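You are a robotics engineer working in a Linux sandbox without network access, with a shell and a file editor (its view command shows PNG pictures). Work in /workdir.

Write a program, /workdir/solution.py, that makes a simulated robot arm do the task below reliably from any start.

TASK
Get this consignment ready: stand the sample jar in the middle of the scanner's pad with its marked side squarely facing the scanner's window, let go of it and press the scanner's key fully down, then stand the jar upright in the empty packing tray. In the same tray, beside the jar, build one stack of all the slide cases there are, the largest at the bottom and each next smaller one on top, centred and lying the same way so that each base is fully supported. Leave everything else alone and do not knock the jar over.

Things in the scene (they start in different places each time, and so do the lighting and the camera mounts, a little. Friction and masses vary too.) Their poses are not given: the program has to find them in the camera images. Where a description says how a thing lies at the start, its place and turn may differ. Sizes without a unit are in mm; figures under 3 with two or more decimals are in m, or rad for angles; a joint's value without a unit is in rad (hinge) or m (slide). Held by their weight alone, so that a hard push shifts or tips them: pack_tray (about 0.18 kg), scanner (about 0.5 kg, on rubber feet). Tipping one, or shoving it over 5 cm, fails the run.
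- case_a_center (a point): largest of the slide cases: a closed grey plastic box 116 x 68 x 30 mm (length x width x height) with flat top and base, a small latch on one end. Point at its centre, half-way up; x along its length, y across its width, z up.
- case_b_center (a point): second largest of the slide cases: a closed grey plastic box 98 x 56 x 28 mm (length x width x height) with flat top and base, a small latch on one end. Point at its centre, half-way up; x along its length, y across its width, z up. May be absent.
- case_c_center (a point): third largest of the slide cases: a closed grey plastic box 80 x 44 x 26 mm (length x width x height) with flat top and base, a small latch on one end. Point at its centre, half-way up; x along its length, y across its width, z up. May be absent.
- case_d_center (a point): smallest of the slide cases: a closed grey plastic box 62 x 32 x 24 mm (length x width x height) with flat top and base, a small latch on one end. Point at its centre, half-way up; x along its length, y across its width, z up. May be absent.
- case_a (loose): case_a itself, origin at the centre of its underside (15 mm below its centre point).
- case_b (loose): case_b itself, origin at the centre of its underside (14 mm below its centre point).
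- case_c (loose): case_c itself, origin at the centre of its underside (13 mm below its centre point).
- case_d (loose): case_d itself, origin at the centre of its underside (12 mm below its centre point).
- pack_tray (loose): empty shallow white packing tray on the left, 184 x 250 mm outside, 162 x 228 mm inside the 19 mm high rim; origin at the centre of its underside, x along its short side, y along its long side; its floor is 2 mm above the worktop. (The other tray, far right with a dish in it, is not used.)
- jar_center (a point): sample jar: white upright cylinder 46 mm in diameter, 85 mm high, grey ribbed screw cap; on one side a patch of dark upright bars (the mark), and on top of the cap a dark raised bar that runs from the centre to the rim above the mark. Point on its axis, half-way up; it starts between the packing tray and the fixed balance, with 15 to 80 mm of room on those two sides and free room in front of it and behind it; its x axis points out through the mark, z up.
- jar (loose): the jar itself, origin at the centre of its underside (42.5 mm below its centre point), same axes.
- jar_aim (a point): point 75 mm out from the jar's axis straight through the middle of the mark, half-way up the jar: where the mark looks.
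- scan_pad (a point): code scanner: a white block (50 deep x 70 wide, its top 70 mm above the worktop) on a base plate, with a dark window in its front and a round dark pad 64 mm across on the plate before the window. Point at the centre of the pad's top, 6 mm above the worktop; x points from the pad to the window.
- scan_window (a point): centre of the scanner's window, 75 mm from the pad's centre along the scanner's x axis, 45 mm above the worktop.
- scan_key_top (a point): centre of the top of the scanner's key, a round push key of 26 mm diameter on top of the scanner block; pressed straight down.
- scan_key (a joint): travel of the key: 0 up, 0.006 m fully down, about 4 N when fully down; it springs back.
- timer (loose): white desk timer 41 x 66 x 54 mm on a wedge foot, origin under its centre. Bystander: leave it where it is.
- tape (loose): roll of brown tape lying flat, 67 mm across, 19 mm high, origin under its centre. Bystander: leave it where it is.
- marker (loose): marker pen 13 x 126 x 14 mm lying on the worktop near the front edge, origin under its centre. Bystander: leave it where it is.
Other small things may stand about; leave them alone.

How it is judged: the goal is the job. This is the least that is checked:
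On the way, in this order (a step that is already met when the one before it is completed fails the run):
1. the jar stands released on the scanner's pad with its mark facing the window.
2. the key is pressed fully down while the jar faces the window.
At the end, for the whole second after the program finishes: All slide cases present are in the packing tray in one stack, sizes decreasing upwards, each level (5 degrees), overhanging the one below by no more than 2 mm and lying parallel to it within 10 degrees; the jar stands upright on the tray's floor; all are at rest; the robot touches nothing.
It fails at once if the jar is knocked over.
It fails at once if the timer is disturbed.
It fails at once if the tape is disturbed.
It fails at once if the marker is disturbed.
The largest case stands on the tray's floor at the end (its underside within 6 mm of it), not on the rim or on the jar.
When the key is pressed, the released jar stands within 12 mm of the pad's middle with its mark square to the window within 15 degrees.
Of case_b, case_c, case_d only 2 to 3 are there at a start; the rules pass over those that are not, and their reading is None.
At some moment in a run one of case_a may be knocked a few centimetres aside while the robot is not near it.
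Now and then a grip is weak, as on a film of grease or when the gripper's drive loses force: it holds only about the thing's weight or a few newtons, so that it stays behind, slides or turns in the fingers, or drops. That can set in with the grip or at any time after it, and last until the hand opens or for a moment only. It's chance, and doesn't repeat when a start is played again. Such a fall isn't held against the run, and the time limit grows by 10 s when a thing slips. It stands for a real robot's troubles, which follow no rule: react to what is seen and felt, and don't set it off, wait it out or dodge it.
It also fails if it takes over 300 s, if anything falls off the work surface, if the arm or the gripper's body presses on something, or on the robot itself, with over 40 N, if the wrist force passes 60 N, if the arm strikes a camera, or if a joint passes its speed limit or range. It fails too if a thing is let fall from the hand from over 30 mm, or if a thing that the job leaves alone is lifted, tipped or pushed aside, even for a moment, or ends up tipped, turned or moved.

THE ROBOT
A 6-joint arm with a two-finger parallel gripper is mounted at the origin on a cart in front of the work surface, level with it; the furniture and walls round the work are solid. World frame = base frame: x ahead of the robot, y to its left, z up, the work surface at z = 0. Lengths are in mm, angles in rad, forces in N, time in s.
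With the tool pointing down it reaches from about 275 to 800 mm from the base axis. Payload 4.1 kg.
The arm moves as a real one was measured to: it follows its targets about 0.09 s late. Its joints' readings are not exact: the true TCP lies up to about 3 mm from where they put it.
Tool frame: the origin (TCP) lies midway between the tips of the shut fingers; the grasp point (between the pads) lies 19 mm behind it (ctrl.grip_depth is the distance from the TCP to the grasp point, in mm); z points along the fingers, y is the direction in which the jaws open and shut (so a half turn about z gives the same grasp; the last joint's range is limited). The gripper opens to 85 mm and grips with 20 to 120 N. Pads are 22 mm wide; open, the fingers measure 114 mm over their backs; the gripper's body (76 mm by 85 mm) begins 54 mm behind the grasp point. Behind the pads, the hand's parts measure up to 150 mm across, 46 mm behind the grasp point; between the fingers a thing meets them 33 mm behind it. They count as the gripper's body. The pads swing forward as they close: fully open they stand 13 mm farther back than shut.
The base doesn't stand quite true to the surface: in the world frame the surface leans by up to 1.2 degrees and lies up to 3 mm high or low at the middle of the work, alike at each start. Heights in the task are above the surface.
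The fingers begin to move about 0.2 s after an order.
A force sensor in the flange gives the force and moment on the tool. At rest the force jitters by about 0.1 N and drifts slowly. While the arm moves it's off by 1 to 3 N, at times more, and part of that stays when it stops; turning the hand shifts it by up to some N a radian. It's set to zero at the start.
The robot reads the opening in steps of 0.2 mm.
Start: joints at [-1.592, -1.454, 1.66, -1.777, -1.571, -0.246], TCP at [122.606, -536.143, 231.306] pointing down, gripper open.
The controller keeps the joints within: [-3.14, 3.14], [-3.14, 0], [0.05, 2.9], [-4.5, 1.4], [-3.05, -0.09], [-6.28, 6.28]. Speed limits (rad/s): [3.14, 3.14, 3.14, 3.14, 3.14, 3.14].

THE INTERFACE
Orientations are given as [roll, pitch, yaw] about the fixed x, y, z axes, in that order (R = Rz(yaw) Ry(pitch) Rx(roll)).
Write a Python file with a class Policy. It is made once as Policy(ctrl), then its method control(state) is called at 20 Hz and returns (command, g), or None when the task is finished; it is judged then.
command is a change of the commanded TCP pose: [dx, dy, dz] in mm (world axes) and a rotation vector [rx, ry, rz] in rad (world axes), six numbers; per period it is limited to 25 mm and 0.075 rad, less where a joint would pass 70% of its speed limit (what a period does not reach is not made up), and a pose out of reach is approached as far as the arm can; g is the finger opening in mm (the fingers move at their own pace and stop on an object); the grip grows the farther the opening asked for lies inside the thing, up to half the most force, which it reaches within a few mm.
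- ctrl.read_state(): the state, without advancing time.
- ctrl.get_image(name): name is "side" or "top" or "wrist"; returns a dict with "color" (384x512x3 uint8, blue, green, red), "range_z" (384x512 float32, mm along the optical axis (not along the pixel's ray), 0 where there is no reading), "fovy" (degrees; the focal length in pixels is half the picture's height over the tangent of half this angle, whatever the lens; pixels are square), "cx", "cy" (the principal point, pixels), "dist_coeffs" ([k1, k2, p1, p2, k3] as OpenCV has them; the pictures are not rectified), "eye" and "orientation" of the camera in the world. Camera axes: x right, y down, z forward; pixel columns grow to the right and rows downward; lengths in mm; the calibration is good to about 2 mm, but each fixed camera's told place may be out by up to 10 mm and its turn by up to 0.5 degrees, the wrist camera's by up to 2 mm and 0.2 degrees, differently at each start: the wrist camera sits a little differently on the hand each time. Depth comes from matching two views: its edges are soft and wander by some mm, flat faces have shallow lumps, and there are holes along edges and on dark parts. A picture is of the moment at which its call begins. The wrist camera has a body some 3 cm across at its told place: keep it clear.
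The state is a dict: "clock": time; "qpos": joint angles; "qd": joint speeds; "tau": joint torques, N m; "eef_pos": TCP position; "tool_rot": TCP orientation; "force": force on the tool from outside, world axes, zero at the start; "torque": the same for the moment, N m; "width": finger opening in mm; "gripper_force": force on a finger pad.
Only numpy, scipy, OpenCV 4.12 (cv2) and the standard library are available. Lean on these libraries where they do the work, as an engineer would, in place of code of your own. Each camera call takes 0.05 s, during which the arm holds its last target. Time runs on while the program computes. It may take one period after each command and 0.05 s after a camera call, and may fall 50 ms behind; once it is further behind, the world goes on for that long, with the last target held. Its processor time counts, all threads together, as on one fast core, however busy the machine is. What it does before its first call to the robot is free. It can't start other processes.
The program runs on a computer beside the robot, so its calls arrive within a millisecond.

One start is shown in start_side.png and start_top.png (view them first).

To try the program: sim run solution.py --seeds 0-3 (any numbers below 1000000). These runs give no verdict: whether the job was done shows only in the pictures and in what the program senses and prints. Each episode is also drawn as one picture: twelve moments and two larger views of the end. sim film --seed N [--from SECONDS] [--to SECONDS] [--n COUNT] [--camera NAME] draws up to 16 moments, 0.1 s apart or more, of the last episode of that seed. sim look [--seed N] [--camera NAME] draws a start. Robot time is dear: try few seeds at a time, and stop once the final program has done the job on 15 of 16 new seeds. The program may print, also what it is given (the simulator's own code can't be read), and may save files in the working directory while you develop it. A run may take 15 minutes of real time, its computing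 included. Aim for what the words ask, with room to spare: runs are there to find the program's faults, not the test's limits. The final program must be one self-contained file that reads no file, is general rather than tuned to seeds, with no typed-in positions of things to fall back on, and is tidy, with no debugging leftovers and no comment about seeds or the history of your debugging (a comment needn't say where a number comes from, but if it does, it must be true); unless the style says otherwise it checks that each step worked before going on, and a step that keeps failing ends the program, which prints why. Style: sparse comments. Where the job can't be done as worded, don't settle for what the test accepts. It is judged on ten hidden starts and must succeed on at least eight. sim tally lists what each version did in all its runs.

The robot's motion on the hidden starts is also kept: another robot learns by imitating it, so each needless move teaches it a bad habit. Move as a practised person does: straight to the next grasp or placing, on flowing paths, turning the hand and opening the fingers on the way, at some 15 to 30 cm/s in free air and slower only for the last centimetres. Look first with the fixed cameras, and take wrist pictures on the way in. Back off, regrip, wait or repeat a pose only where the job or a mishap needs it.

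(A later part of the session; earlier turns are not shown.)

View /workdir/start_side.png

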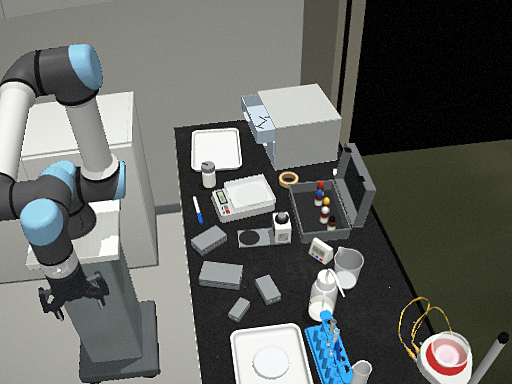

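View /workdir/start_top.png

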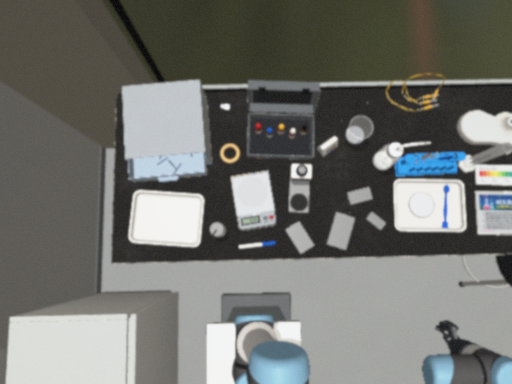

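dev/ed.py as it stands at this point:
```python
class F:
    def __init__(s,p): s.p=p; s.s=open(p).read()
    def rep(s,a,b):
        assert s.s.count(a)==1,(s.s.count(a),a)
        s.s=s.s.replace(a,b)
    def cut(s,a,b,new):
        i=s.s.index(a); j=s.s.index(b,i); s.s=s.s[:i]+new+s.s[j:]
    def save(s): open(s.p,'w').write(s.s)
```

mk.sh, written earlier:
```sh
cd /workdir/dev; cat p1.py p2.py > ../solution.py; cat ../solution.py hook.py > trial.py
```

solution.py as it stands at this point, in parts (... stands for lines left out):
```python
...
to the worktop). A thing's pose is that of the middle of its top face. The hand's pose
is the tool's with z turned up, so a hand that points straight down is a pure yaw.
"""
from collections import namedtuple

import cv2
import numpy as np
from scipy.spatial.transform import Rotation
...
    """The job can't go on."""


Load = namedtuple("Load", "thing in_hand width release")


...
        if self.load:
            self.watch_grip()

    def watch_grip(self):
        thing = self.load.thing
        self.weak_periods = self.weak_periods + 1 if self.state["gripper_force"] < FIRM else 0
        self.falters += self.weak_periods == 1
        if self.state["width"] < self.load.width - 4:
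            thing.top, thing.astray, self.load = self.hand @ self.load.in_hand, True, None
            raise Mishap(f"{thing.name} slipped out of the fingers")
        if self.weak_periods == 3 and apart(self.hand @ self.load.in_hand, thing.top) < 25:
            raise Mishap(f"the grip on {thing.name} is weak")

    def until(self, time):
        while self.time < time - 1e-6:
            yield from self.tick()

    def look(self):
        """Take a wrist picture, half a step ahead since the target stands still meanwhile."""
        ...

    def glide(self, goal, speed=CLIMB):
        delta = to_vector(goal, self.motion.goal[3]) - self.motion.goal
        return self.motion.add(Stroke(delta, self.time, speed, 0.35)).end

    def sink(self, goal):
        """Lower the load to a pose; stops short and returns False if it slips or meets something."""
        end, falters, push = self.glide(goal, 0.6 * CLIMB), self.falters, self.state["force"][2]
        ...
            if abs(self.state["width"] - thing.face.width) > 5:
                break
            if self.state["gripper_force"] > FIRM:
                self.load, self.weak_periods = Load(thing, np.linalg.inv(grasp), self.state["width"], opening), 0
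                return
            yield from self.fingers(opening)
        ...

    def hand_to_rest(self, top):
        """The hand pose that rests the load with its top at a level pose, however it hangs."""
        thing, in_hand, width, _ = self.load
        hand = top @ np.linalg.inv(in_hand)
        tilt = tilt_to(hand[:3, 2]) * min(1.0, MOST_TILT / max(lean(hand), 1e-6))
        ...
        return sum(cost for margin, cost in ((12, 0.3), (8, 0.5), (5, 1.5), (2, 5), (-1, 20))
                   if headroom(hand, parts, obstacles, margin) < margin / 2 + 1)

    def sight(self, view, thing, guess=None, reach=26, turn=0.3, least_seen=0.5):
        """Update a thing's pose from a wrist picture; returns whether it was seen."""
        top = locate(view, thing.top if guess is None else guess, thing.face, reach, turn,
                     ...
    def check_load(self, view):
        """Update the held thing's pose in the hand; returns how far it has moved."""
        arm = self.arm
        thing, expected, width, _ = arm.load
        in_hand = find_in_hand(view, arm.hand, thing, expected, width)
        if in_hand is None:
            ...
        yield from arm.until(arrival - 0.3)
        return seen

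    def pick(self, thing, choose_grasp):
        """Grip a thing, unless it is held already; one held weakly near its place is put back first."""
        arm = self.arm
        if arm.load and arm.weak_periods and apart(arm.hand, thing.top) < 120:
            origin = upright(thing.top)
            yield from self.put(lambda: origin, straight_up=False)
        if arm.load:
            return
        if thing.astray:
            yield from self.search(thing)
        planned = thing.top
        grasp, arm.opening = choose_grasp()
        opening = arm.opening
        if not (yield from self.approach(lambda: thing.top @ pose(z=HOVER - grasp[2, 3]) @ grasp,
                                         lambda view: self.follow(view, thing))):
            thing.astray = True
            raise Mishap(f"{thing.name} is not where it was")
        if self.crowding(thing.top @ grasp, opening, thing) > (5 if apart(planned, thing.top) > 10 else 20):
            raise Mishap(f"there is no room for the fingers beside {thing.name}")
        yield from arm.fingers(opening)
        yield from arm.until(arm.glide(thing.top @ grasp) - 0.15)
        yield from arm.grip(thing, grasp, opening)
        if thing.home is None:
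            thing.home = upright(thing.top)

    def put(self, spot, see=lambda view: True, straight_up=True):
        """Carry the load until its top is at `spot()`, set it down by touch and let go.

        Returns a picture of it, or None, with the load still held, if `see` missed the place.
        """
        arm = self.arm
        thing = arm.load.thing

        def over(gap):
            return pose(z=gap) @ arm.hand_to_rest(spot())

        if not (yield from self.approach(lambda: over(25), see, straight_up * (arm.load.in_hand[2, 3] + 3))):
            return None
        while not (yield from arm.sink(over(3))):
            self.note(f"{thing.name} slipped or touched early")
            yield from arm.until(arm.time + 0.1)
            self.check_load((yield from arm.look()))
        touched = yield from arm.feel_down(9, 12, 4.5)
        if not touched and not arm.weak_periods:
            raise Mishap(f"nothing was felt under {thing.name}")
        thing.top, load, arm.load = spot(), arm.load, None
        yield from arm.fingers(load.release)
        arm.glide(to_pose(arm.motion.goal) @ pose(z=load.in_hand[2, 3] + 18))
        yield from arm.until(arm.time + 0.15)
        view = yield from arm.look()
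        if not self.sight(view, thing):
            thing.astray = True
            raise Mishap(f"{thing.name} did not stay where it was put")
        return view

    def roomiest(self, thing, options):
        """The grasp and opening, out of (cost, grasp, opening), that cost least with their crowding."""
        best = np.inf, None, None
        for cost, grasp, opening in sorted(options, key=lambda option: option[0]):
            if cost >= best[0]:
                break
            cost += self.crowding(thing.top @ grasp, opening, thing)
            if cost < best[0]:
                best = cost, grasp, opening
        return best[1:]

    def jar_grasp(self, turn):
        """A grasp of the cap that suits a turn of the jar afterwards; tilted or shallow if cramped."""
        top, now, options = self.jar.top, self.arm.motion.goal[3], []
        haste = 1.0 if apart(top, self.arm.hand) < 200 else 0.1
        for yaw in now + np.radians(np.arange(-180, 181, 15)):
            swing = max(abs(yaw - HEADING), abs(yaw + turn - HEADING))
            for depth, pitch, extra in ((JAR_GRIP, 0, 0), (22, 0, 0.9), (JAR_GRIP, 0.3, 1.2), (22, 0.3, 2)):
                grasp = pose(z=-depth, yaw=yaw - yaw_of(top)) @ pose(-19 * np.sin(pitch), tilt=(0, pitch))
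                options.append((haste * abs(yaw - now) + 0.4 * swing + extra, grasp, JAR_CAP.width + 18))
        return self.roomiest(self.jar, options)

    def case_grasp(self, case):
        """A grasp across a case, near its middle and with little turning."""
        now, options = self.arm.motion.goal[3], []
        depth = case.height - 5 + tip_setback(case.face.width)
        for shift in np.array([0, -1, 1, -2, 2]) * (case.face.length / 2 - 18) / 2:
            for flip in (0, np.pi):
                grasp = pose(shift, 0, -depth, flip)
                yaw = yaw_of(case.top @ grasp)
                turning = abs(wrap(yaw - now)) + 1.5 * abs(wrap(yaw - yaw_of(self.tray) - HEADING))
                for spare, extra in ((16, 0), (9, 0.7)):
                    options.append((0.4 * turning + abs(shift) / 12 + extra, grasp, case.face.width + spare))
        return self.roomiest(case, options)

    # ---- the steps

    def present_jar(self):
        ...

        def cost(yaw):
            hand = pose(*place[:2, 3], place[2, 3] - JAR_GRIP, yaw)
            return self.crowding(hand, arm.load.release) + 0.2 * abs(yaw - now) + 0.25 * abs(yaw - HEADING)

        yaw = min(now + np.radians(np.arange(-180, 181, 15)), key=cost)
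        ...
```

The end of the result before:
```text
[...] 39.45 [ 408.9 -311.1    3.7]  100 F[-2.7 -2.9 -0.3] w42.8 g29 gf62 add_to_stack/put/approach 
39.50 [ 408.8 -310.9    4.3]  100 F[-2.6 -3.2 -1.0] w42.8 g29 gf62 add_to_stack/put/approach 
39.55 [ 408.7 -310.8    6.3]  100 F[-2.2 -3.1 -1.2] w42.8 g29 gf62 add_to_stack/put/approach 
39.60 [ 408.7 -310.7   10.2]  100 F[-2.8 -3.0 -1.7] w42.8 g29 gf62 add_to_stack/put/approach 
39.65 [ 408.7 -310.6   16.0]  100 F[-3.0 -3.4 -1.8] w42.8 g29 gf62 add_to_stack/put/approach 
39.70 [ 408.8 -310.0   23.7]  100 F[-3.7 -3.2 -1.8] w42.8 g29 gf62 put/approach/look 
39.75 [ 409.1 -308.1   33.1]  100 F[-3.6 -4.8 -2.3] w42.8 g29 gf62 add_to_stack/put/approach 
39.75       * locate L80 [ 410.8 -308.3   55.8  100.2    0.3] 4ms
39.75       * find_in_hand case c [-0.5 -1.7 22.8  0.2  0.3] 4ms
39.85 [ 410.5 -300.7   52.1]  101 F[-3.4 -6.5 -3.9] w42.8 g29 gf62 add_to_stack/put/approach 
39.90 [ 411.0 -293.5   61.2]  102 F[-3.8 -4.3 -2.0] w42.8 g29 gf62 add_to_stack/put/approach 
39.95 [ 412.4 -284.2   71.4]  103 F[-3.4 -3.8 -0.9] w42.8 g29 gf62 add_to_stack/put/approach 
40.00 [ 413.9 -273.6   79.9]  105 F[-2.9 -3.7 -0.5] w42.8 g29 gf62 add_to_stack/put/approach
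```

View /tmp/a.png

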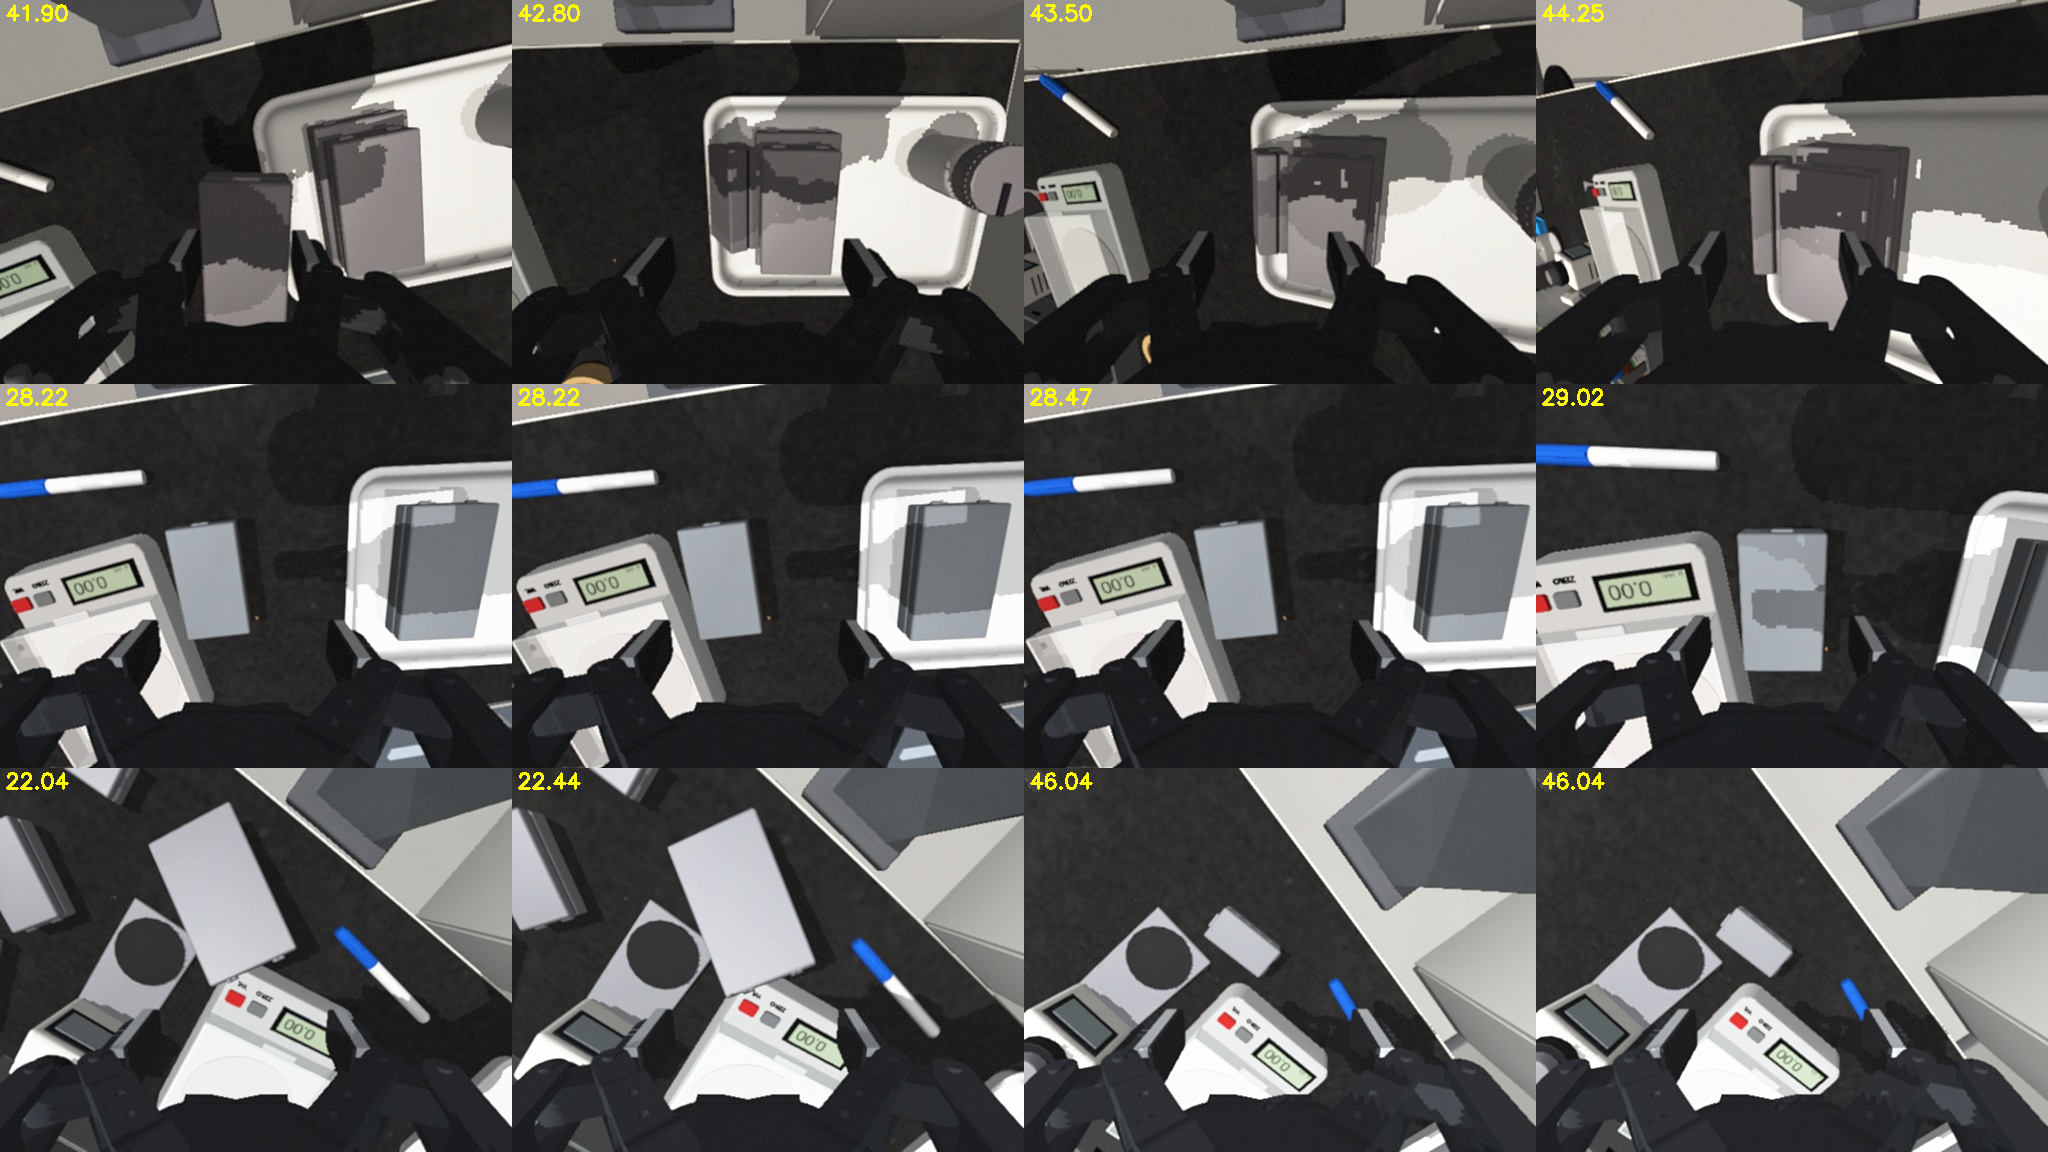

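```bash
cd /workdir/dev; python3 - <<'E'
from ed import F
f=F('p2.py')
f.rep('"thing in_hand width release")','"thing in_hand width grasp opening")')
f.rep('self.load, self.weak_periods = Load(thing, np.linalg.inv(grasp), self.state["width"], opening), 0','self.load = Load(thing, np.linalg.inv(grasp), self.state["width"], grasp, opening)\n                self.weak_periods = 0')
f.rep("thing, in_hand, width, _ = self.load","thing, in_hand, width = self.load[:3]")
f.rep("thing, expected, width, _ = arm.load","thing, expected, width = arm.load[:3]")
f.rep("arm.load.release","arm.load.opening")
f.cut("    def watch_grip(self):","    def until(",'''    def watch_grip(self):
        thing, top = self.load.thing, self.hand @ self.load.in_hand
        just_lifted = apart(top, thing.top) < 25
        self.weak_periods = self.weak_periods + 1 if self.state["gripper_force"] < FIRM else 0
        self.falters += self.weak_periods == 1
        if self.state["width"] < self.load.width - 4:
            self.load = None
            if not just_lifted or top[2, 3] > thing.top[2, 3] + 60:
                thing.top, thing.astray = top, True
            raise Mishap(f"{thing.name} slipped out of the fingers")
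        if self.weak_periods == 3 and just_lifted:
            raise Mishap(f"the grip on {thing.name} is weak")

''')
f.rep("        return self.motion.add(Stroke(delta, self.time, speed, 0.35)).end\n","        self.motion.add(Stroke(delta, self.time, speed, 0.35))\n        return self.motion.end\n")
f.rep("TRIES = 6","TRIES = 10")
f.rep("guess=None, reach=26,","guess=None, reach=30,")
f.cut("    def pick(","    def roomiest(",'''    def pick(self, thing, choose_grasp):
        """Grip a thing, unless it is held already."""
        arm = self.arm
        if arm.load and arm.weak_periods and apart(arm.hand, thing.top) < 120:
            yield from self.regrip()
        if arm.load:
            return
        if thing.astray:
            yield from self.search(thing)
        planned = thing.top
        grasp, opening = choose_grasp()
        arm.opening = opening
        if apart(arm.hand, thing.top) < 60:
            yield from arm.fingers(opening)
        if not (yield from self.approach(lambda: thing.top @ pose(z=HOVER - grasp[2, 3]) @ grasp,
                                         lambda view: self.follow(view, thing))):
            thing.astray = True
            raise Mishap(f"{thing.name} is not where it was")
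        crowding = self.crowding(thing.top @ grasp, opening, thing)
        if crowding > 5 and apart(planned, thing.top) > 5:
            raise Mishap(f"{thing.name} has moved and needs another grasp")
        if crowding > 20:
            raise GiveUp(f"there is no room for the fingers beside {thing.name}")
        yield from arm.fingers(opening)
        yield from arm.until(arm.glide(thing.top @ grasp) - 0.15)
        yield from arm.grip(thing, grasp, opening)
        if thing.home is None:
            thing.home = upright(thing.top)

    def regrip(self):
        """Put a weakly held thing back where it stood, and take hold of it afresh."""
        arm = self.arm
        thing, _, _, grasp, opening = arm.load
        origin = upright(thing.top)
        yield from self.set_down(lambda: origin, lambda view: True, 0.0)
        if self.sight((yield from arm.look()), thing) and apart(thing.top, origin) < 5 and lean(thing.top) < 0.05:
            yield from arm.until(arm.glide(thing.top @ grasp) - 0.15)
            yield from arm.grip(thing, grasp, opening)
        else:
            yield from arm.until(arm.glide(to_pose(arm.motion.goal) @ pose(z=45)) - 0.2)

    def set_down(self, spot, see, straight_up):
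        """Carry the load until its top is at `spot()`, set it down by touch and let go.

        Returns False, with the load still held, if `see` missed the place.
        """
        arm = self.arm
        thing, opening = arm.load.thing, arm.load.opening

        def over(gap):
            return pose(z=gap) @ arm.hand_to_rest(spot())

        if not (yield from self.approach(lambda: over(25), see, straight_up)):
            return False
        for _ in range(3):
            if (yield from arm.sink(over(3))):
                break
            self.note(f"{thing.name} slipped or touched early")
            yield from arm.until(arm.time + 0.1)
            self.check_load((yield from arm.look()))
        else:
            raise Mishap(f"{thing.name} can't be lowered")
        touched = yield from arm.feel_down(9, 12, 2.5 if arm.weak_periods else 4.5)
        if not touched and not arm.weak_periods:
            raise Mishap(f"nothing was felt under {thing.name}")
        thing.top, arm.load = spot(), None
        yield from arm.fingers(opening)
        return True

    def put(self, spot, see=lambda view: True):
        """Set the load down and lift away; returns a picture of it, or None if the place was missed."""
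        arm = self.arm
        thing, depth = arm.load.thing, -arm.load.grasp[2, 3]
        if not (yield from self.set_down(spot, see, depth + 3)):
            return None
        arm.glide(to_pose(arm.motion.goal) @ pose(z=depth + 18))
        yield from arm.until(arm.time + 0.15)
        view = yield from arm.look()
        if not self.sight(view, thing):
            thing.astray = True
            raise Mishap(f"{thing.name} did not stay where it was put")
        return view

''')
f.cut("    def case_grasp(","    # ---- the steps",'''    def case_grasp(self, case):
        """A grasp across a case with little turning; off its middle, narrow or shallow if cramped."""
        now, options = self.arm.motion.goal[3], []
        width, deep = case.face.width, case.height - 5
        shifts = np.linspace(-1, 1, 5) * (case.face.length / 2 - 18)
        for shift, flip, (overlap, spare, extra) in product(shifts, (0, np.pi), ((deep, 16, 0), (deep, 9, 0.7), (9, 16, 6))):
            grasp = pose(shift, 0, -overlap - tip_setback(width), flip)
            yaw = yaw_of(case.top @ grasp)
            turning = abs(wrap(yaw - now)) + 1.5 * abs(wrap(yaw - yaw_of(self.tray) - HEADING))
            options.append((0.4 * turning + abs(shift) / 12 + extra, grasp, width + spare))
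        return self.roomiest(case, options)

''')
f.save()
f=F('p1.py'); f.rep("from collections import namedtuple\n","from collections import namedtuple\nfrom itertools import product\n"); f.save()
E
sh mk.sh; sed -n 1,2000p ../solution.py | wc; sed -n '395,1300p' ../solution.py | awk 'length>120{print NR+394": "length}'; sed -n 1,420p ../solution.py
```

```bash
cd /workdir; sim run dev/trial.py --seeds 19,26,34-39 2>&1| grep -v -E "picture|printed"
```

```text
   1260    6987   58117
1100: 125
"""Scan the sample jar, then pack it and a stack of the slide cases in the tray.

Lengths are in mm. Poses are 4x4 matrices in the bench frame (the base frame, levelled
to the worktop). A thing's pose is that of the middle of its top face. The hand's pose
is the tool's with z turned up, so a hand that points straight down is a pure yaw.
"""
from collections import namedtuple
from itertools import product

import cv2
import numpy as np
from scipy.spatial.transform import Rotation

cv2.setNumThreads(1)


# ---------------------------------------------------------------- geometry

def pose(x=0.0, y=0.0, z=0.0, yaw=0.0, tilt=(0.0, 0.0)):
    c, s = np.cos(yaw), np.sin(yaw)
    m = np.array([[c, -s, 0, x], [s, c, 0, y], [0, 0, 1, z], [0, 0, 0, 1.0]])
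    m[:3, :3] = cv2.Rodrigues(np.array([tilt[0], tilt[1], 0.0]))[0] @ m[:3, :3]
    return m


def euler_pose(position, angles):
    m = pose(*position)
    m[:3, :3] = Rotation.from_euler("xyz", angles).as_matrix()
    return m


def wrap(angle, period=2 * np.pi):
    return (angle + period / 2) % period - period / 2


def tilt_to(normal):
    """The horizontal rotation vector that carries z onto a unit normal."""
    sine = np.hypot(normal[0], normal[1])
    return np.array([-normal[1], normal[0]]) * np.arctan2(sine, normal[2]) / max(sine, 1e-9)


def lean(m):
    return np.arccos(np.clip(m[2, 2], -1, 1))


def yaw_of(m):
    level = pose(tilt=tilt_to(m[:3, 2])).T @ m
    return np.arctan2(level[1, 0], level[0, 0])


def upright(m):
    return pose(*m[:3, 3], yaw_of(m))


def apply(m, points):
    return points @ m[:3, :3].T + m[:3, 3]


def apart(a, b):
    return np.hypot(*(a[:2, 3] - b[:2, 3]))


def misaligned(a, b):
    """The angle between two things' long axes."""
    return abs(wrap(yaw_of(a) - yaw_of(b), np.pi))


def grid(half_x, half_y, cell):
    nx, ny = int(np.ceil(half_x / cell)), int(np.ceil(half_y / cell))
    x, y = np.meshgrid(np.arange(-nx, nx + 1) * cell, np.arange(-ny, ny + 1) * cell)
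    return np.dstack([x, y, np.zeros_like(x)]).astype(float)


def fit_plane(points, bands):
    """Pose of the plane through most of the points, fitted in ever narrower bands."""
    inliers = points
    for band in bands:
        centre = inliers.mean(0)
        normal = np.linalg.eigh(np.cov(inliers.T))[1][:, 0]
        near = np.abs((points - centre) @ normal) < band
        if near.sum() < 10:
            break
        inliers = points[near]
    return pose(*centre, tilt=tilt_to(normal * np.sign(normal[2])))


class Outline:
    """A rectangle with rounded corners, or a disc."""

    def __init__(self, length, width, corner=0.0):
        self.length, self.width, self.corner = length, width, corner
        self.round = 2 * corner >= length
        self.radius = np.hypot(length / 2 - corner, width / 2 - corner) + corner
        if self.round:
            angle = np.linspace(0, 2 * np.pi, 64, endpoint=False)
            self.normals = np.c_[np.cos(angle), np.sin(angle), 0 * angle]
            self.rim = self.normals * corner
        else:
            along = np.linspace(-1, 1, 16)
            end = np.c_[np.full(16, length / 2), along * (width / 2 - corner - 3), 0 * along]
            side = np.c_[along * (length / 2 - corner - 3), np.full(16, width / 2), 0 * along]
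            self.rim = np.vstack([end, side, -end, -side])
            self.normals = np.repeat([[1, 0, 0], [0, 1, 0], [-1, 0, 0], [0, -1, 0]], 16, 0)

    def distance(self, points):
        """Signed distance from the outline, negative inside."""
        a = np.abs(points[..., 0]) - (self.length / 2 - self.corner)
        b = np.abs(points[..., 1]) - (self.width / 2 - self.corner)
        outside = np.hypot(np.maximum(a, 0), np.maximum(b, 0))
        return outside + np.minimum(np.maximum(a, b), 0) - self.corner

    def points(self, cell=4.0):
        inner = grid(self.length / 2, self.width / 2, cell).reshape(-1, 3)
        return np.vstack([inner[self.distance(inner) < 0], self.rim])


def disc(diameter):
    return Outline(diameter, diameter, diameter / 2)


class Thing:
    def __init__(self, name, face, height, top=None):
        self.name, self.face, self.height, self.top = name, face, height, top
        self.home, self.astray = None, False

    def edges(self):
        return np.vstack([self.face.rim, self.face.rim - [0, 0, self.height]])


CASES = (("case a", 116, 68, 30), ("case b", 98, 56, 28),
         ("case c", 80, 44, 26), ("case d", 62, 32, 24))
JAR_CAP, JAR_HEIGHT = disc(45), 85
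TRAY_RIM, TRAY_HEIGHT, TRAY_FLOOR = Outline(184, 250, 24), 19, 2
PAD, PAD_HEIGHT = disc(64), 6
BLOCK, BLOCK_HEIGHT, PAD_TO_BLOCK = Outline(50, 70), 70, 100
KEY, KEY_TRAVEL = disc(26), 6
REACH, TALL = 800, 110


# ---------------------------------------------------------------- vision

Fit = namedtuple("Fit", "pose score fill seen")
RING = 8.0


class View:
    """One rectified colour and depth picture, placed in the bench frame."""

    lenses = {}

    def __init__(self, name, image, world_to_bench):
        rows, cols = image["range_z"].shape
        self.focal = rows / 2 / np.tan(np.radians(image["fovy"]) / 2)
        self.centre = np.array([image["cx"], image["cy"]])
        if name not in self.lenses:
            k = np.array([[self.focal, 0, image["cx"]], [0, self.focal, image["cy"]], [0, 0, 1]])
            self.lenses[name] = cv2.initUndistortRectifyMap(
                k, np.asarray(image["dist_coeffs"], float), None, k, (cols, rows), cv2.CV_32FC1)
        blue, green, red = cv2.split(image["color"])
        grey = cv2.max(cv2.max(blue, green), red).astype(np.float32)
        self.grey = cv2.remap(grey, *self.lenses[name], cv2.INTER_LINEAR)
        depth = cv2.remap(image["range_z"], *self.lenses[name], cv2.INTER_NEAREST)
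        self.depth = cv2.medianBlur(depth, 3)
        self.pose = world_to_bench @ euler_pose(image["eye"], image["orientation"])
        self.cell, self.band = (2.0, 4.5) if name == "wrist" else (3.0, 10.0)

    def cloud(self, step):
        """Points seen and their grey values."""
        depth = self.depth[::step, ::step]
        v, u = np.nonzero(depth)
        rays = np.c_[(np.c_[u, v] * step - self.centre) / self.focal, np.ones(len(u))]
        return apply(self.pose, rays * depth[v, u, None]), self.grey[v * step, u * step]

    def sample(self, frame, points):
        """Grey value, and height of what is seen over the frame's plane, at a 2-D array of its points."""
        to_camera = np.linalg.inv(self.pose) @ frame
        p = apply(to_camera, points)
        z = np.maximum(p[..., 2], 1.0)
        pixels = (p[..., :2] / z[..., None] * self.focal + self.centre).astype(np.float32)
        depth = cv2.remap(self.depth, pixels, None, cv2.INTER_NEAREST)
        rise = (1 - depth / z) * -(to_camera[:3, 2] @ to_camera[:3, 3])
        rise[depth == 0] = np.nan
        return cv2.remap(self.grey, pixels, None, cv2.INTER_LINEAR), rise

    def worktop(self):
        """The frame that lies in the dark worktop, or None if too little of it is seen."""
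        points, grey = self.cloud(3)
        near = (np.abs(points[:, 2]) < 30) & (np.hypot(*points[:, :2].T) < REACH) & (points[:, 0] > 250)
        if near.sum() < 1000:
            return None
        dark = near & (grey < 1.5 * np.percentile(grey[near], 20) + 8)
        plane = fit_plane(points[dark], self.band * np.array([2, 1, 0.6, 0.5, 0.5]))
        normal = plane[:3, 2]
        return pose(z=plane[:3, 3] @ normal / normal[2], tilt=tilt_to(normal))


def raised(view, grey, rise):
    """Evidence for a face that stands above its surroundings: 1 on it, -1 off it, 0 if hidden."""
    return (np.abs(rise) < view.band) * 1.0 - (rise <= -view.band)


def bright(view, grey, rise):
    """Evidence for a white thing on the dark worktop."""
    shown = rise < view.band
    return np.clip((grey - np.mean(np.percentile(grey, [5, 95]))) / 30, -1, 1) * shown


def dark(view, grey, rise):
    """Evidence for a dark patch on a lighter plate."""
    shown = np.abs(rise) < view.band + PAD_HEIGHT
    if not shown.any():
        return 0.0 * grey
    low = np.percentile(grey[shown], 25)
    return np.clip((1.3 * low + 8 - grey) / 10, -1, 1) * shown


def match(view, guess, face, reach, turn=0.0, evidence=raised):
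    """Best place of an outline in the guess's plane, within `reach` and `turn` of the guess.

    `score` is the agreement inside it and in a ring round it, `fill` that in its core alone
    (both -1 to 1), and `seen` the share of it that was not hidden.
    """
    half = face.radius + RING
    field = evidence(view, *view.sample(guess, grid(half + reach, half + reach, view.cell)))
    field = field.astype(np.float32)
    cells = grid(half, half, view.cell)
    steps = 0 if face.round else int(np.ceil(turn * face.radius / (2.2 * view.cell)))
    best = None
    for angle in np.linspace(-turn, turn, 2 * steps + 1) if steps else [0.0]:
        distance = face.distance(apply(pose(yaw=-angle), cells))
        kernel = np.where(distance < 0, 1, -0.7 * (distance < RING)).astype(np.float32)
        scores = cv2.matchTemplate(field, kernel, cv2.TM_CCORR)
        _, score, _, place = cv2.minMaxLoc(scores)
        if best is None or score > best[0]:
            best = score, place, angle, distance
    _, (u, v), angle, distance = best
    covered = field[v:v + len(cells), u:u + len(cells)]
    inside, ring = covered[distance < 0], covered[(distance >= 0) & (distance < RING)]
    score = (inside.mean() - ring.mean()) / 2
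    seen = (np.abs(inside).mean() + np.abs(ring).mean()) / 2
    core = covered[distance < -1.5 * view.cell]
    x, y = (np.array([u, v]) - (len(scores) - 1) / 2) * view.cell
    return Fit(guess @ pose(x, y, 0, angle), score / max(seen, 0.05), core.sum() / max(np.abs(core).sum(), 1), seen)


def settle(view, frame, face):
    """Move a frame into the plane of the face that it nearly lies on."""
    cells = grid(face.length / 2, face.width / 2, 1.5)
    _, rise = view.sample(frame, cells)
    on = (face.distance(cells) < -4) & (np.abs(rise) < 1.5 * view.band)
    if on.sum() < 40:
        return frame
    plane = fit_plane(np.c_[cells[on][:, :2], rise[on]], [3, 1.5, 1.0, 1.0])
    normal = plane[:3, 2]
    return frame @ pose(z=plane[:3, 3] @ normal / normal[2], tilt=tilt_to(normal))


def on_surface(view, frame):
    """Raise or lower a frame to what is seen at its middle."""
    rise = view.sample(frame, grid(6, 6, 2))[1]
    near = np.abs(rise) < 15
    return frame @ pose(z=np.median(rise[near])) if near.any() else frame


def snap(view, frame, face, height=0.0):
    """Slide and turn a frame in its plane until the outline lies on the picture's edges.

    Given the height of the body under the face, the foot of its near sides counts too.
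    """
    pitch = view.cell / 8
    offsets = np.arange(-32, 33) * pitch
    rim, normals = face.rim, face.normals
    eye = (np.linalg.inv(frame) @ view.pose)[:3, 3]
    near = (np.sum((eye - rim) * normals, 1) * height > view.cell * eye[2])
    rim, normals = np.vstack([rim, rim[near] - [0, 0, height]]), np.vstack([normals, normals[near]])
    grey, rise = view.sample(frame, rim[:, None] + normals[:, None] * offsets[:, None])
    slope = np.abs(cv2.Sobel(cv2.GaussianBlur(grey, (11, 1), 2), -1, 1, 0, ksize=1))
    crest = slope >= cv2.dilate(slope, np.ones((1, 7), np.uint8))
    gains = cv2.GaussianBlur(crest * slope / (slope + 2), (25, 1), 3.5) * 9
    shown = (rise[:64, :16] < view.band).any(1) & ~(rise[:64, 20:-20] > view.band + 2).any(1)
    gains[~np.r_[shown, shown[near]]] = 0
    if height:
        on_face = (np.abs(rise[:64]) < 0.6 * view.band) * 1.0 - (rise[:64] < -0.6 * view.band)
        gains[:64] += shown[:, None] * np.cumsum(on_face, 1) * 0.12
    lever = np.cross(rim, normals)[:, 2] / face.radius
    response = np.c_[normals[:, :2], lever] / pitch
    best = np.zeros(3)
    for step in (view.cell / 3, view.cell / 12):
        ticks = np.arange(-5, 6) * step
        tries = best + np.stack(np.meshgrid(ticks, ticks, [0] if face.round else ticks), -1).reshape(-1, 3)
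        index = np.clip(np.rint(tries @ response.T).astype(int) + 32, 0, 64)
        gain = gains[np.arange(len(gains)), index].sum(1)
        best = tries[np.argmax(gain - 0.1 * np.sum(tries ** 2, 1) / view.cell)]
    return frame @ pose(best[0], best[1], 0, best[2] / face.radius)


def find_mark(view, cap, least_contrast=0.22):
    """The cap's frame with x along its dark bar, or None if the bar can't be made out."""
    angles = np.radians(np.arange(0, 360, 2.0))
    along = np.c_[np.cos(angles), np.sin(angles), 0 * angles][:, None]
    across = np.cross([0, 0, 1], along) * 2.5 * view.cell
    strips = [view.sample(cap @ pose(z=1.5), along * np.arange(6.0, 19)[:, None] + side * across)
              for side in (0, -1, 1)]
    (bar, left, right), rises = zip(*strips)
    shown = ~(np.array(rises) > view.band + 3).any(0)
    contrast = np.sum((1 - bar / (np.minimum(left, right) + 1)) * shown, 1) / np.maximum(shown.sum(1), 8)
    best = np.argmax(contrast)
    if contrast[best] <= least_contrast:
        return None
    turn = wrap(angles - angles[best])
    weight = np.maximum(contrast - contrast[best] / 2, 0) * (np.abs(turn) < 0.5)
    return cap @ pose(yaw=angles[best] + np.average(turn, weights=weight))


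def locate(view, guess, face, reach, turn=0.0, evidence=raised, least_seen=0.55, height=0.0):
    """Precise pose of a face near a guess, or None."""
    fit = match(view, guess, face, reach, turn, evidence)
    if fit.score < 0.6 or fit.fill < 0.85 or fit.seen < least_seen:
        return None
    return snap(view, settle(view, fit.pose, face), face, height)


def patches(view, height, mask_of, least_area, most_area):
    """Poses, x along the longer side, of the patches of a mask in a level plane within reach."""
    frame = pose(0.7 * REACH, 0, height)
    cells = grid(0.35 * REACH, 0.8 * REACH, view.cell)
    mask = mask_of(*view.sample(frame, cells)).astype(np.uint8)
    mask = cv2.morphologyEx(mask, cv2.MORPH_OPEN, np.ones((3, 3), np.uint8))
    for contour in cv2.findContours(mask, cv2.RETR_EXTERNAL, cv2.CHAIN_APPROX_SIMPLE)[0]:
        (u, v), (a, b), degrees = cv2.minAreaRect(contour)
        if least_area < (a + 1) * (b + 1) * view.cell ** 2 < most_area:
            x, y, _ = cells[0, 0] + np.array([u, v, 0]) * view.cell
            found = frame @ pose(x, y, 0, np.radians(degrees + (90 if b > a else 0)))
            if np.hypot(*found[:2, 3]) < REACH:
                yield found


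def survey_tray(view):
    fits = [match(view, patch @ pose(yaw=np.pi / 2), TRAY_RIM, 30, 0.2, bright) for patch in patches(
        view, TRAY_HEIGHT, lambda grey, rise: (grey > 150) & (rise < view.band), 30000, 70000)]
    fits = [fit for fit in fits if fit.score > 0.6]
    if not fits:
        return None
    leftmost = max(fits, key=lambda fit: fit.pose[1, 3]).pose
    return snap(view, pose(*leftmost[:3, 3], wrap(yaw_of(leftmost), np.pi)), TRAY_RIM)


def survey_jar(view, tray):
    def free_standing(view, grey, rise):
        return (np.abs(rise) < view.band) * 1.0 - (rise < -2 * view.band)

    fits = [match(view, patch, JAR_CAP, 9, evidence=free_standing) for patch in patches(
        view, JAR_HEIGHT, lambda grey, rise: np.abs(rise) < view.band, 900, 3600)]
    fits = [fit for fit in fits if fit.score > 0.6 and apart(fit.pose, tray) < 330]
    best = max(fits, key=lambda fit: fit.score * fit.seen, default=None)
    if best is None:
        return None
    cap = snap(view, best.pose, JAR_CAP)
    marked = find_mark(view, cap, 0.0)
    return cap if marked is None else marked


def survey_scanner(view):
    """Poses of the pad (x towards the window) and of the key's top, or None."""
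    def housing(view, grey, rise):
        return ((rise > -view.band) & (rise < 35)) * 1.0 - (rise <= -view.band)

    cells = grid(48, 44, 2.0) + [10, 0, 0]
    plate = (np.abs(cells[..., 1]) < BLOCK.width / 2) & (cells[..., 0] > -35) & (PAD.distance(cells) > 0)
    found = []
    for patch in patches(view, BLOCK_HEIGHT, lambda grey, rise: (rise > -7) & (rise < 35), 2000, 5500):
        fit = match(view, patch @ pose(yaw=np.pi / 2), BLOCK, 9, 0.8, housing)
        if fit.score < 0.5:
            continue
        block = snap(view, fit.pose, BLOCK)
        for turn in np.add.outer([0, np.pi], np.arange(-0.4, 0.4, 0.01)).ravel():
            pad = block @ pose(yaw=turn) @ pose(-PAD_TO_BLOCK, 0, PAD_HEIGHT - BLOCK_HEIGHT)
            found.append((np.corrcoef(view.sample(pad, cells)[0].ravel(), plate.ravel())[0, 1], pad))
    likeness, pad = max(found, key=lambda entry: entry[0], default=(0, None))
    if likeness < 0.45:
        return None
    return pad, on_surface(view, pad @ pose(PAD_TO_BLOCK, 0, BLOCK_HEIGHT + 15))


def survey_cases(view):
    """The slide cases that lie on the worktop, largest first."""
    cases = [Thing(name, Outline(length, width), height) for name, length, width, height in CASES]
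    level = np.mean([case.height for case in cases])
    worktop = np.percentile(view.grey, 20)

    def lid(grey, rise):
        return (np.abs(rise) < 12) & (grey > worktop + 15)

    def evidence(view, grey, rise):
        low, high = np.percentile(grey, 15), np.median(grey[lid(grey, rise)])
        shade = np.clip((2 * grey - low - high) / (high - low) * 3, -1, 1)
        return np.where(rise < -20, -1, np.where(rise < 12, shade, 0))

    fits = []
    for patch in patches(view, level, lid, 1200, 11000):
        fit, case = max(((match(view, patch @ pose(z=case.height - level), case.face, 6, 0.15, evidence), case)
                         for case in cases), key=lambda pair: pair[0].score * pair[0].seen * pair[0].fill)
        fits.append((fit.score * fit.seen * fit.fill, fit.pose, case))
    for score, top, case in sorted(fits, key=lambda entry: -entry[0]):
        if score > 0.62 and case.top is None:
            case.top = snap(view, top, case.face)
    return [case for case in cases if case.top is not None]


def survey_obstacles(view, loose):
    """Top points of everything within reach that stands on the worktop, except the loose things."""
    points, grey = view.cloud(1)
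    keep = (points[:, 2] > np.where(grey > np.percentile(view.grey, 20) + 25, 8, 20)) & (points[:, 2] < 400)
    points = points[keep & (points[:, 0] > 250) & (np.hypot(*points[:, :2].T) < REACH + 150)]
    for thing in loose:
        points = points[thing.face.distance(apply(np.linalg.inv(thing.top), points)) > 10]
    points = points[np.argsort(-points[:, 2])]
    cells = np.rint(points[:, :2] / 5).astype(int)
    points = points[np.unique(cells[:, 0] * 1000 + cells[:, 1], return_index=True)[1]]
    # Thin upright walls read too low, and a tilted hand can meet them below their top.
```

```text
seed 19: ran (39.18 s, 0.38 s of it while the program computed)
  peaks (forces smoothed over 0.04 s; joint_speed as a share of its limit): {'wrist_N': 17.91, 'joint_speed': 0.55}
    15.0 s: case a has moved by 54 mm
    Done.
    REC r4489343998
    tray [480.4 343.   19.   -7.    0. ] pad ['L64 [ 558.6 -162.9    6.2  -19.5    0.3]'] maxcpu 75
    r[-41.3  78.2  69.3 -12.8] a[ -8.3 -48.4  13.7  -1.3] b[ -7.8 -48.   41.9  -1.9] d[ -7.1 -48.   66.1 177.5]
seed 26: ran (45.38 s, 0.42 s of it while the program computed)
  peaks (forces smoothed over 0.04 s; joint_speed as a share of its limit): {'wrist_N': 21.12, 'joint_speed': 0.44}
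    29.2 s: the stack has moved by 38 mm
    Done.
    REC r4500038831
    tray [481.7 295.9  19.    2.9   0. ] pad ['L64 [ 567.9 -242.1    5.8    8.2    0.5]'] maxcpu 106
    r[-41.   78.2  68.   20.6] a[  27.4  -70.8   12.4 -173.1] b[ 28.3 -71.6  40.5   6.7] c[  29.2  -71.3   66.7 -173.7] d[  30.6  -71.8   90.8 -174. ]
seed 34: ran (39.33 s, 0.38 s of it while the program computed)
  peaks (forces smoothed over 0.04 s; joint_speed as a share of its limit): {'wrist_N': 17.44, 'joint_speed': 0.66}
    Done.
    REC r4479178368
    tray [512.5 333.6  19.    1.3   0. ] pad ['L64 [ 572.7 -269.6    6.1   10.2    0.3]'] maxcpu 77
    r[-41.6  78.4  67.9 -64.6] a[ -8.1 -48.2  12.4  -0.8] b[ -7.6 -47.5  40.6  -1.3] c[ -7.2 -47.2  66.9 178.3]
seed 35: ran (46.36 s, 0.41 s of it while the program computed)
  peaks (forces smoothed over 0.04 s; joint_speed as a share of its limit): {'wrist_N': 20.39, 'joint_speed': 0.57}
    Done.
    REC r4481311741
    tray [504.5 334.1  19.    7.7   0. ] pad ['L64 [ 534.3 -189.5    5.7   15.7    0.4]'] maxcpu 90
    r[-41.8  78.   68.7   7.9] a[  -7.3  -49.5   13.1 -179.5] b[ -6.6 -48.8  41.2   0.5] c[ -6.2 -48.5  67.2 179.8] d[ -5.7 -48.8  91.3  -1. ]
seed 36: ran (40.11 s, 0.36 s of it while the program computed)
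  peaks (forces smoothed over 0.04 s; joint_speed as a share of its limit): {'wrist_N': 15.49, 'joint_speed': 0.57}
    Done.
    REC r4542794454
    tray [541.4 334.   19.   -0.4   0. ] pad ['L64 [ 563.  -243.9    6.2   -3.4    0.1]'] maxcpu 101
    r[-41.8  78.   69.2 -32.8] a[ -7.9 -49.8  13.7 179.9] b[ -7.4 -49.1  41.8  -0.2] d[ -6.7 -49.   65.9   0. ]
seed 37: ran (40.88 s, 0.33 s of it while the program computed)
  peaks (forces smoothed over 0.04 s; joint_speed as a share of its limit): {'wrist_N': 17.89, 'joint_speed': 0.54}
    Done.
    REC r4543743297
    tray [487.6 337.9  19.    3.2   0. ] pad ['L64 [ 565.5 -147.2    6.4  -28.1    0.3]'] maxcpu 93
    r[ -41.8   78.    68.3 -135.5] a[ -8.  -48.7  13.2  -0.8] b[ -7.5 -48.1  41.3  -1.1] c[ -7.2 -47.9  67.4  -2.4]
seed 38: ran (46.68 s, 0.48 s of it while the program computed)
  peaks (forces smoothed over 0.04 s; joint_speed as a share of its limit): {'wrist_N': 18.76, 'joint_speed': 0.49}
    Done.
    REC r4559247598
    weak 54 [(11.41, 'the jar', 37), (11.46, 'the jar', 32), (11.51, 'the jar', 32), (11.56, 'the jar', 32)] (14.26, 'the jar', 31)
    tray [496.3 331.   19.    1.3   0. ] pad ['L64 [ 577.9 -193.6    5.9   -8.8    0.1]'] maxcpu 122
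    r[-42.   77.8  67.7 -10.7] a[ -7.3 -50.1  12.6 179.7] b[ -6.9 -49.6  40.7  -0.5] c[ -6.6 -49.6  66.7 178.9] d[ -6.4 -49.6  90.7  -0.3]
seed 39: ran (47.56 s, 0.36 s of it while the program computed)
  peaks (forces smoothed over 0.04 s; joint_speed as a share of its limit): {'wrist_N': 15.88, 'joint_speed': 0.56}
    Done.
    REC r4567558723
    tray [535.2 348.2  19.   -3.5   0. ] pad ['L64 [ 567.5 -197.4    5.6  -26.7    0.1]'] maxcpu 109
    r[-41.6  78.8  67.7 -37.4] a[ -7.7 -50.3  12.4  -1. ] b[ -7.4 -49.8  40.4 178.8] c[ -6.7 -49.2  66.5 178.2] d[ -6.2 -49.8  90.6  -1.5]
8 run
```

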